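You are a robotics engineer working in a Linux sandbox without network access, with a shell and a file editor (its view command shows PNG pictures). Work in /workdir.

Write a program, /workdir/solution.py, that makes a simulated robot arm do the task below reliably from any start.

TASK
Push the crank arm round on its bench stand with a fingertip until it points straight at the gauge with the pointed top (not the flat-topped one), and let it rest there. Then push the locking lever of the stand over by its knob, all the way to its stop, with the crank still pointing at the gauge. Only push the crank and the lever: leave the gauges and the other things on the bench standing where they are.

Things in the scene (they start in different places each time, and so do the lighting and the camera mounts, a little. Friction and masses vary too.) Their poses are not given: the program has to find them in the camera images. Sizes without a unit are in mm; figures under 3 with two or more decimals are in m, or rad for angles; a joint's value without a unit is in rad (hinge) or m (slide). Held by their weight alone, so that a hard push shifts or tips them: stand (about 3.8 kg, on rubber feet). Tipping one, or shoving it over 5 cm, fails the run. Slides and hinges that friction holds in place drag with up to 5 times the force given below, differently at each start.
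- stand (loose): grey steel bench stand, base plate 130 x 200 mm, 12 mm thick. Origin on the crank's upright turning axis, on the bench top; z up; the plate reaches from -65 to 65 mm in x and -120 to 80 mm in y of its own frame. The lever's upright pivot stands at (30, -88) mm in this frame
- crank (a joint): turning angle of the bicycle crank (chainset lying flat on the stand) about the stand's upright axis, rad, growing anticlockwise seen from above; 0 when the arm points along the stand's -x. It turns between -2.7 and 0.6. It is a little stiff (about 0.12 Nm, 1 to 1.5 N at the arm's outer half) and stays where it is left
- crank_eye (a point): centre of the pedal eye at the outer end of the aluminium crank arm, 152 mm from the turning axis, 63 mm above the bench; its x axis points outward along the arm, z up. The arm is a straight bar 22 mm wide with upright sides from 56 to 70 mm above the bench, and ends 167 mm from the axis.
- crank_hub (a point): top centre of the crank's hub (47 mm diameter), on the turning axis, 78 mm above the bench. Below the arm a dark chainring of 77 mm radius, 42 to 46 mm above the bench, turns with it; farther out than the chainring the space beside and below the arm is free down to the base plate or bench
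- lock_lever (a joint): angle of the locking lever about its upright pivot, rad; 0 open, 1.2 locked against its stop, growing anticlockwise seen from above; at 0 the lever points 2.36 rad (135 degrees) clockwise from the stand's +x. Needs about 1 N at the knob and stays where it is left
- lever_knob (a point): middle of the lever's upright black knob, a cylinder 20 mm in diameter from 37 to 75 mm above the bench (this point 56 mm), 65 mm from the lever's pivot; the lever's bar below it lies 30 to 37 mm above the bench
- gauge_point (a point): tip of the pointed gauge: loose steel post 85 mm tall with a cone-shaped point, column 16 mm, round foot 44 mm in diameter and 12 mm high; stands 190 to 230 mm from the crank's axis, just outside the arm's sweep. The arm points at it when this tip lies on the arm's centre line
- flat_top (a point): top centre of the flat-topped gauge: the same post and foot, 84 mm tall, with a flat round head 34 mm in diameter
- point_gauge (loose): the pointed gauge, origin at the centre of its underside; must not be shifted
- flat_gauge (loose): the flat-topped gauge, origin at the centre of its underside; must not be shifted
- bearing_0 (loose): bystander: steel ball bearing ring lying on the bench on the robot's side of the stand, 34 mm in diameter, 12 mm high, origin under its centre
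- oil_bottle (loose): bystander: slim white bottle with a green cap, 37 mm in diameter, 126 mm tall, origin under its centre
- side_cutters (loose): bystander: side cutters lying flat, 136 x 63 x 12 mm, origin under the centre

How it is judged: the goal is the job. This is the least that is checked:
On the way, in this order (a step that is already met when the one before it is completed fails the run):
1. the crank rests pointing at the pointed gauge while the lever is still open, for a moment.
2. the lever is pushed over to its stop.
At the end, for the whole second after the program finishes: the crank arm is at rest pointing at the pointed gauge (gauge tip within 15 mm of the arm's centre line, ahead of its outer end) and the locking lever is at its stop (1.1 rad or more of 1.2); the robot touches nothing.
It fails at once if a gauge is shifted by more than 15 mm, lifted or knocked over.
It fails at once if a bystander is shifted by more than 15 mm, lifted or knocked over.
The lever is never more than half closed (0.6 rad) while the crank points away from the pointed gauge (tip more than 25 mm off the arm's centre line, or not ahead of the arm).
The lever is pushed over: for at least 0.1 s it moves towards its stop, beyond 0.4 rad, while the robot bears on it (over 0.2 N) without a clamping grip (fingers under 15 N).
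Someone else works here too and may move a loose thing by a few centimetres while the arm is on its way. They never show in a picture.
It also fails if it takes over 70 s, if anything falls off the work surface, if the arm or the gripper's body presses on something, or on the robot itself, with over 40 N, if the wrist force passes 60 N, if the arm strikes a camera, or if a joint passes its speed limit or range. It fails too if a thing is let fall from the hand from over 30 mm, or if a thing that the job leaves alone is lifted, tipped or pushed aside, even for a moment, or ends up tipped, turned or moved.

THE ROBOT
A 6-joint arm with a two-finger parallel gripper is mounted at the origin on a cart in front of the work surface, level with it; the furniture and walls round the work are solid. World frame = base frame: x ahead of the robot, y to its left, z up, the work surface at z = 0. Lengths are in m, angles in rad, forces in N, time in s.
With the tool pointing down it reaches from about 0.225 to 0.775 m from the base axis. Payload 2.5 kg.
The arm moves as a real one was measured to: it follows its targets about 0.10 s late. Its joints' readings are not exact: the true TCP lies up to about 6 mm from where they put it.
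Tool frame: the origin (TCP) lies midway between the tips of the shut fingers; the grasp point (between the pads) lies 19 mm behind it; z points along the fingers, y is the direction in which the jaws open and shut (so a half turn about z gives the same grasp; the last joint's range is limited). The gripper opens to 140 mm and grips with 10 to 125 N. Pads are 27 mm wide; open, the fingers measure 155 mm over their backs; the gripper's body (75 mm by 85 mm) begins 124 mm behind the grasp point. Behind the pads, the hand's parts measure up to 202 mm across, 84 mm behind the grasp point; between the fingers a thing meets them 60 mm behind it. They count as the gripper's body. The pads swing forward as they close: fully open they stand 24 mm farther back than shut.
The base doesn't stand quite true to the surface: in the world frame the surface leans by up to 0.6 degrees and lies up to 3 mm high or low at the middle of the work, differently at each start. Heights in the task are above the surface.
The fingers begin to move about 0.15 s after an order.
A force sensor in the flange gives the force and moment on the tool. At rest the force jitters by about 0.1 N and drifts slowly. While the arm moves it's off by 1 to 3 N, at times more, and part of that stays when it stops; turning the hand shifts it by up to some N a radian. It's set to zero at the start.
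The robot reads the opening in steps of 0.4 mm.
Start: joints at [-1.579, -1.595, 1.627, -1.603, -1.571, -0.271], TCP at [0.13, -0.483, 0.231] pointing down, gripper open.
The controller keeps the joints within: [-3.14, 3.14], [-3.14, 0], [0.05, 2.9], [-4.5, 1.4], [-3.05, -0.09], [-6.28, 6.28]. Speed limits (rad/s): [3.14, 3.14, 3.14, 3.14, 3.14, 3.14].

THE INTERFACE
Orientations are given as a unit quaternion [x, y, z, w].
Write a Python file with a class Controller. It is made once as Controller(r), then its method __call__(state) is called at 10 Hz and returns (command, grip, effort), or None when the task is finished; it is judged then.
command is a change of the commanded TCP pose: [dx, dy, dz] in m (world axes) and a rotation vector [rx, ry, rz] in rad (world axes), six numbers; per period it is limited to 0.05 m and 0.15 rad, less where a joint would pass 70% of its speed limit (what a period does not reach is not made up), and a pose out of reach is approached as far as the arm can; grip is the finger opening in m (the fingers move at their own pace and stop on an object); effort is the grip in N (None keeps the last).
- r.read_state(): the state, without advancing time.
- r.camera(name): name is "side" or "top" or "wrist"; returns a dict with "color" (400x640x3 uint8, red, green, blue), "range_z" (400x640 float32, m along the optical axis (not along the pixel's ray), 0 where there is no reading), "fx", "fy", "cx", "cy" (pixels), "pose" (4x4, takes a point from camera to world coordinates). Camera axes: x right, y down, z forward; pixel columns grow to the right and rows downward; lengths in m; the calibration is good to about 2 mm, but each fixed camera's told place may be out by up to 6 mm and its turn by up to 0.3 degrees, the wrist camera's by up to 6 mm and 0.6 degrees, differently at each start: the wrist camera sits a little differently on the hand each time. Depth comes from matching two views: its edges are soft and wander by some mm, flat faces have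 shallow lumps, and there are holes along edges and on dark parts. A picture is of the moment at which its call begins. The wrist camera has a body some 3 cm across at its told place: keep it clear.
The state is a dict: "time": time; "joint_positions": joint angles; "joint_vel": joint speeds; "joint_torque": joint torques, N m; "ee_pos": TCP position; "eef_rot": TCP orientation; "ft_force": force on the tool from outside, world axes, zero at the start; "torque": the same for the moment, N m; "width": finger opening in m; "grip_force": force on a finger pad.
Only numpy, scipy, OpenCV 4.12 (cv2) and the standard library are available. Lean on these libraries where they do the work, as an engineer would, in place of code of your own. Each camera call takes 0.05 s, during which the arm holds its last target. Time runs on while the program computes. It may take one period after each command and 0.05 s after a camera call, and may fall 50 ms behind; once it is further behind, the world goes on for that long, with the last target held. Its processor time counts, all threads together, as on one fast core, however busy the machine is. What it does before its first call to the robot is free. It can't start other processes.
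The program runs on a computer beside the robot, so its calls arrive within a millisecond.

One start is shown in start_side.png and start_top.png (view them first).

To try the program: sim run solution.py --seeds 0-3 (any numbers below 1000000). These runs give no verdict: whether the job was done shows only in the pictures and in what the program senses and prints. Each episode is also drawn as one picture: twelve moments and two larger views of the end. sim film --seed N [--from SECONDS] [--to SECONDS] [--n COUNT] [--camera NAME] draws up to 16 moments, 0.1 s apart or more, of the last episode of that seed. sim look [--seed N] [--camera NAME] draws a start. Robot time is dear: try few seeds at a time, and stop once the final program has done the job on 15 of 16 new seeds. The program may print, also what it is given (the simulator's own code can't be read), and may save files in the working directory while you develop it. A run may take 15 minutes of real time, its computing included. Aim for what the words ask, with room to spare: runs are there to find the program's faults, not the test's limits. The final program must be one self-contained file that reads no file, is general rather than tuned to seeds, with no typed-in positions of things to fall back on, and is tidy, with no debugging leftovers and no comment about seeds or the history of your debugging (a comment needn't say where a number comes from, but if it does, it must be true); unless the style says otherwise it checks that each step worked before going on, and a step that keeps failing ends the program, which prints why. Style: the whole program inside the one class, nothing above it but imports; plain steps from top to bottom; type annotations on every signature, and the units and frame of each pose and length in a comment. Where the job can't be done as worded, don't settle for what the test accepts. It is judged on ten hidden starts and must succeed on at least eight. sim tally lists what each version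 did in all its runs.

View /workdir/start_side.png

View /workdir/start_top.png

```bash
cd /workdir; ls -la; sim --help; python3 -V; nproc
```

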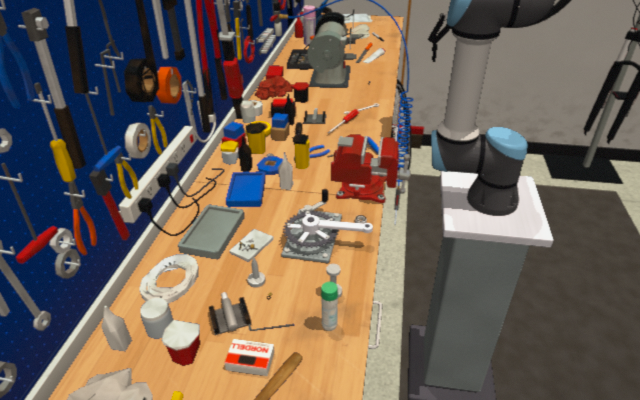

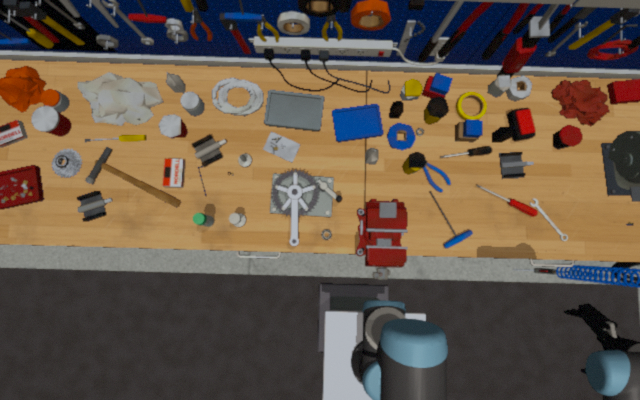

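```text
total 776
drwxr-xr-x  3 agent agent   4096 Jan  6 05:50 .
drwxr-xr-x 23 root  root    4096 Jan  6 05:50 ..
drwxr-xr-x  2 agent agent   4096 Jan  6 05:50 pics
-rw-r--r--  1 agent agent 389861 Jan  1  1970 start_side.png
-rw-r--r--  1 agent agent 385599 Jan  1  1970 start_top.png
usage: sim [-h] {run,look,film,tally} ...

positional arguments:
  {run,look,film,tally}

options:
  -h, --help            show this help message and exit
Python 3.13.15
4
```

```bash
cd /workdir; sim run --help; sim look --help; sim film --help; sim tally --help; python3 -c "import matplotlib; print('mpl')"; python3 -c "import scipy; print(scipy.__version__)"; pip list 2>/dev/null
```

```bash
cd /workdir; mkdir -p data; cat > cap.py <<'E'
import numpy as np, pickle, time, os
class Controller:
    def __init__(s,r): s.r=r
    def __call__(s,st):
        d={n:s.r.camera(n) for n in ("top","side","wrist")}
        d['st']=st
        k=len(os.listdir('data'))
        pickle.dump(d,open(f'data/cap{time.time():.3f}.pkl','wb'))
        np.set_printoptions(precision=4,suppress=True)
        print(st)
        for n in ("top","side","wrist"): print(n,d[n]['fx'],d[n]['fy'],d[n]['cx'],d[n]['cy'],d[n]['pose'])
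        return None
E
sim run cap.py --seeds 0-5; ls data pics
```

```text
usage: sim run [-h] [--seeds SEEDS] [--film] program

positional arguments:
  program

options:
  -h, --help     show this help message and exit
  --seeds SEEDS
  --film
usage: sim look [-h] [--seed SEED] [--camera CAMERA]

options:
  -h, --help       show this help message and exit
  --seed SEED
  --camera CAMERA
usage: sim film [-h] [--seed SEED] [--from START] [--to STOP] [--n N]
                [--camera CAMERA]

options:
  -h, --help       show this help message and exit
  --seed SEED
  --from START
  --to STOP
  --n N
  --camera CAMERA
usage: sim tally [-h] [program]

positional arguments:
  program

options:
  -h, --help  show this help message and exit
1.16.1
Traceback (most recent call last):
  File "<string>", line 1, in <module>
    import matplotlib; print('mpl')
    ^^^^^^^^^^^^^^^^^
ModuleNotFoundError: No module named 'matplotlib'
```

```text
seed 0: ran (1.45 s)
  peaks (forces smoothed over 0.04 s; joint_speed as a share of its limit): {'wrist_N': 0.04, 'joint_speed': 0.0}
  printed:
    {'time': 0.0, 'joint_positions': array([-1.5793, -1.5945,  1.6272, -1.6035, -1.5708, -0.2713]), 'joint_vel': array([ 0.0013, -0.0007, -0.003 , -0.001 , -0.0024, -0.0001]), 'joint_torque': array([ -0.0572, -22.2053, -23.7376,  -2.6993,  -0.0131,   0.013 ]), 'ee_pos': array([ 0.1299, -0.4828,  0.2312]), 'eef_rot': array([ 0.7937, -0.6084, -0.    , -0.    ]), 'ft_force': array([0., 0., 0.]), 'torque': array([-0.0001, -0.0009,  0.0006]), 'grip_force': 0.0, 'width': 0.13986}
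    top 428.813678108894 428.813678108894 323.1393135373393 193.19607498760516 [[ 0.0026 -0.9913  0.1313  0.3366]
     [-1.     -0.0022  0.0039  0.1966]
     [-0.0036 -0.1313 -0.9913  1.3853]
     [ 0.      0.      0.      1.    ]]
    side 476.5368430672078 476.5368430672078 328.0908826523548 197.68926886561243 [[-0.9874 -0.0857  0.1332  0.3123]
     [-0.158   0.5932 -0.7894  1.2227]
     [-0.0114 -0.8005 -0.5992  0.8781]
     [ 0.      0.      0.      1.    ]]
    wrist 349.51232774093074 349.51232774093074 314.13537858034044 199.7141327037634 [[-0.966  -0.252  -0.0579  0.1444]
     [-0.2586  0.9409  0.2189 -0.5559]
     [-0.0007  0.2264 -0.974   0.4543]
     [ 0.      0.      0.      1.    ]]
seed 1: ran (1.45 s)
  peaks (forces smoothed over 0.04 s; joint_speed as a share of its limit): {'wrist_N': 0.03, 'joint_speed': 0.0}
  printed:
    {'time': 0.0, 'joint_positions': array([-1.5793, -1.5945,  1.6272, -1.6035, -1.5708, -0.2713]), 'joint_vel': array([-0.0006,  0.0004, -0.0023,  0.0002,  0.0034,  0.0021]), 'joint_torque': array([  0.2354, -22.5146, -23.7068,  -2.683 ,   0.0384,   0.0302]), 'ee_pos': array([ 0.1299, -0.4828,  0.2312]), 'eef_rot': array([ 0.7937, -0.6084,  0.    ,  0.    ]), 'ft_force': array([0., 0., 0.]), 'torque': array([0.0107, 0.0071, 0.004 ]), 'grip_force': 0.0, 'width': 0.13986}
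    top 428.813678108894 428.813678108894 323.1393135373393 193.19607498760516 [[-0.0192 -0.9949  0.0988  0.3475]
     [-0.9998  0.0186 -0.0072  0.1944]
     [ 0.0053 -0.0989 -0.9951  1.3792]
     [ 0.      0.      0.      1.    ]]
    side 476.5368430672078 476.5368430672078 328.0908826523548 197.68926886561243 [[-0.99   -0.0873  0.1105  0.3371]
     [-0.1409  0.6013 -0.7865  1.2331]
     [ 0.0022 -0.7942 -0.6076  0.8934]
     [ 0.      0.      0.      1.    ]]
    wrist 349.51232774093074 349.51232774093074 314.13537858034044 199.7141327037634 [[-0.966  -0.252  -0.0579  0.1444]
     [-0.2586  0.9409  0.2189 -0.5559]
     [-0.0007  0.2264 -0.974   0.4542]
     [ 0.      0.      0.      1.    ]]
seed 2: ran (1.45 s)
  peaks (forces smoothed over 0.04 s; joint_speed as a share of its limit): {'wrist_N': 0.02, 'joint_speed': 0.0}
  printed:
    {'time': 0.0, 'joint_positions': array([-1.5793, -1.5945,  1.6272, -1.6035, -1.5708, -0.2713]), 'joint_vel': array([-0.0005, -0.0013,  0.003 , -0.0002,  0.0022, -0.0017]), 'joint_torque': array([ -0.1212, -22.2168, -23.7421,  -2.7025,  -0.0137,  -0.0233]), 'ee_pos': array([ 0.1299, -0.4828,  0.2312]), 'eef_rot': array([ 0.7937, -0.6084, -0.    ,  0.    ]), 'ft_force': array([0., 0., 0.]), 'torque': array([-0.0002,  0.0016,  0.0012]), 'grip_force': 0.0, 'width': 0.13986}
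    top 428.813678108894 428.813678108894 323.1393135373393 193.19607498760516 [[-0.0292 -0.9911  0.1295  0.3199]
     [-0.9995  0.0307  0.0097  0.1764]
     [-0.0136 -0.1291 -0.9915  1.4059]
     [ 0.      0.      0.      1.    ]]
    side 476.5368430672078 476.5368430672078 328.0908826523548 197.68926886561243 [[-0.9874 -0.078   0.1377  0.3332]
     [-0.1565  0.61   -0.7768  1.2214]
     [-0.0235 -0.7886 -0.6145  0.8942]
     [ 0.      0.      0.      1.    ]]
    wrist 349.51232774093074 349.51232774093074 314.13537858034044 199.7141327037634 [[-0.966  -0.252  -0.0579  0.1444]
     [-0.2586  0.9409  0.2189 -0.5559]
     [-0.0007  0.2264 -0.974   0.4542]
     [ 0.      0.      0.      1.    ]]
seed 3: ran (1.45 s)
  peaks (forces smoothed over 0.04 s; joint_speed as a share of its limit): {'wrist_N': 0.02, 'joint_speed': 0.0}
  printed:
    {'time': 0.0, 'joint_positions': array([-1.5793, -1.5945,  1.6272, -1.6035, -1.5708, -0.2713]), 'joint_vel': array([-0.0015,  0.0012,  0.0002,  0.0016, -0.0004, -0.0015]), 'joint_torque': array([ -0.2677, -22.4354, -23.7394,  -2.6591,  -0.0139,  -0.0046]), 'ee_pos': array([ 0.1299, -0.4828,  0.2312]), 'eef_rot': array([ 0.7937, -0.6084,  0.    , -0.    ]), 'ft_force': array([0., 0., 0.]), 'torque': array([-0.0084,  0.0013,  0.0064]), 'grip_force': 0.0, 'width': 0.13986}
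    top 428.813678108894 428.813678108894 323.1393135373393 193.19607498760516 [[-0.0124 -0.9922  0.1243  0.3237]
     [-0.9999  0.0132  0.0055  0.1817]
     [-0.0071 -0.1242 -0.9922  1.3978]
     [ 0.      0.      0.      1.    ]]
    side 476.5368430672078 476.5368430672078 328.0908826523548 197.68926886561243 [[-0.9801 -0.1306  0.1495  0.303 ]
     [-0.1982  0.599  -0.7759  1.2225]
     [ 0.0117 -0.79   -0.6129  0.8833]
     [ 0.      0.      0.      1.    ]]
    wrist 349.51232774093074 349.51232774093074 314.13537858034044 199.7141327037634 [[-0.966  -0.252  -0.0579  0.1444]
     [-0.2586  0.9409  0.2189 -0.5559]
     [-0.0007  0.2264 -0.974   0.4542]
     [ 0.      0.      0.      1.    ]]
seed 4: ran (1.45 s)
  peaks (forces smoothed over 0.04 s; joint_speed as a share of its limit): {'wrist_N': 0.02, 'joint_speed': 0.0}
  printed:
    {'time': 0.0, 'joint_positions': array([-1.5793, -1.5945,  1.6272, -1.6035, -1.5708, -0.2713]), 'joint_vel': array([-0.0005,  0.0007, -0.0011, -0.001 , -0.0019,  0.0006]), 'joint_torque': array([  0.1879, -22.6204, -23.7289,  -2.6734,  -0.0281,  -0.0178]), 'ee_pos': array([ 0.1299, -0.4828,  0.2312]), 'eef_rot': array([ 0.7937, -0.6084, -0.    , -0.    ]), 'ft_force': array([0., 0., 0.]), 'torque': array([ 0.0015, -0.0028,  0.0131]), 'grip_force': 0.0, 'width': 0.13986}
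    top 428.813678108894 428.813678108894 323.1393135373393 193.19607498760516 [[-0.0327 -0.9913  0.1275  0.3464]
     [-0.9994  0.0316 -0.0106  0.1943]
     [ 0.0065 -0.1278 -0.9918  1.3785]
     [ 0.      0.      0.      1.    ]]
    side 476.5368430672078 476.5368430672078 328.0908826523548 197.68926886561243 [[-0.9809 -0.1372  0.1379  0.324 ]
     [-0.1925  0.581  -0.7908  1.2354]
     [ 0.0284 -0.8023 -0.5963  0.8955]
     [ 0.      0.      0.      1.    ]]
    wrist 349.51232774093074 349.51232774093074 314.13537858034044 199.7141327037634 [[-0.966  -0.252  -0.0579  0.1444]
     [-0.2586  0.9409  0.2189 -0.5559]
     [-0.0007  0.2264 -0.974   0.4542]
     [ 0.      0.      0.      1.    ]]
seed 5: ran (1.45 s)
  peaks (forces smoothed over 0.04 s; joint_speed as a share of its limit): {'wrist_N': 0.02, 'joint_speed': 0.0}
  printed:
    {'time': 0.0, 'joint_positions': array([-1.5793, -1.5945,  1.6272, -1.6035, -1.5708, -0.2713]), 'joint_vel': array([ 0.0007,  0.0028, -0.0013, -0.0023,  0.0007, -0.0002]), 'joint_torque': array([ -0.1059, -22.2295, -23.7859,  -2.6783,  -0.0475,   0.0151]), 'ee_pos': array([ 0.1299, -0.4828,  0.2312]), 'eef_rot': array([ 0.7937, -0.6084,  0.    ,  0.    ]), 'ft_force': array([0., 0., 0.]), 'torque': array([-0.0126, -0.0044, -0.0011]), 'grip_force': 0.0, 'width': 0.13986}
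    top 428.813678108894 428.813678108894 323.1393135373393 193.19607498760516 [[-0.0198 -0.9901  0.1389  0.313 ]
     [-0.9998  0.0206  0.0044  0.18  ]
     [-0.0072 -0.1388 -0.9903  1.4038]
     [ 0.      0.      0.      1.    ]]
    side 476.5368430672078 476.5368430672078 328.0908826523548 197.68926886561243 [[-0.9909 -0.0687  0.116   0.3408]
     [-0.1335  0.6182 -0.7746  1.2148]
     [-0.0185 -0.783  -0.6218  0.8867]
     [ 0.      0.      0.      1.    ]]
    wrist 349.51232774093074 349.51232774093074 314.13537858034044 199.7141327037634 [[-0.966  -0.252  -0.0579  0.1443]
     [-0.2586  0.9409  0.2189 -0.5559]
     [-0.0007  0.2264 -0.974   0.4542]
     [ 0.      0.      0.      1.    ]]
6 run
data:
cap1799214667.903.pkl
cap1799214667.975.pkl
cap1799214667.994.pkl
cap1799214668.055.pkl
cap1799214674.947.pkl
cap1799214675.194.pkl

pics:
```

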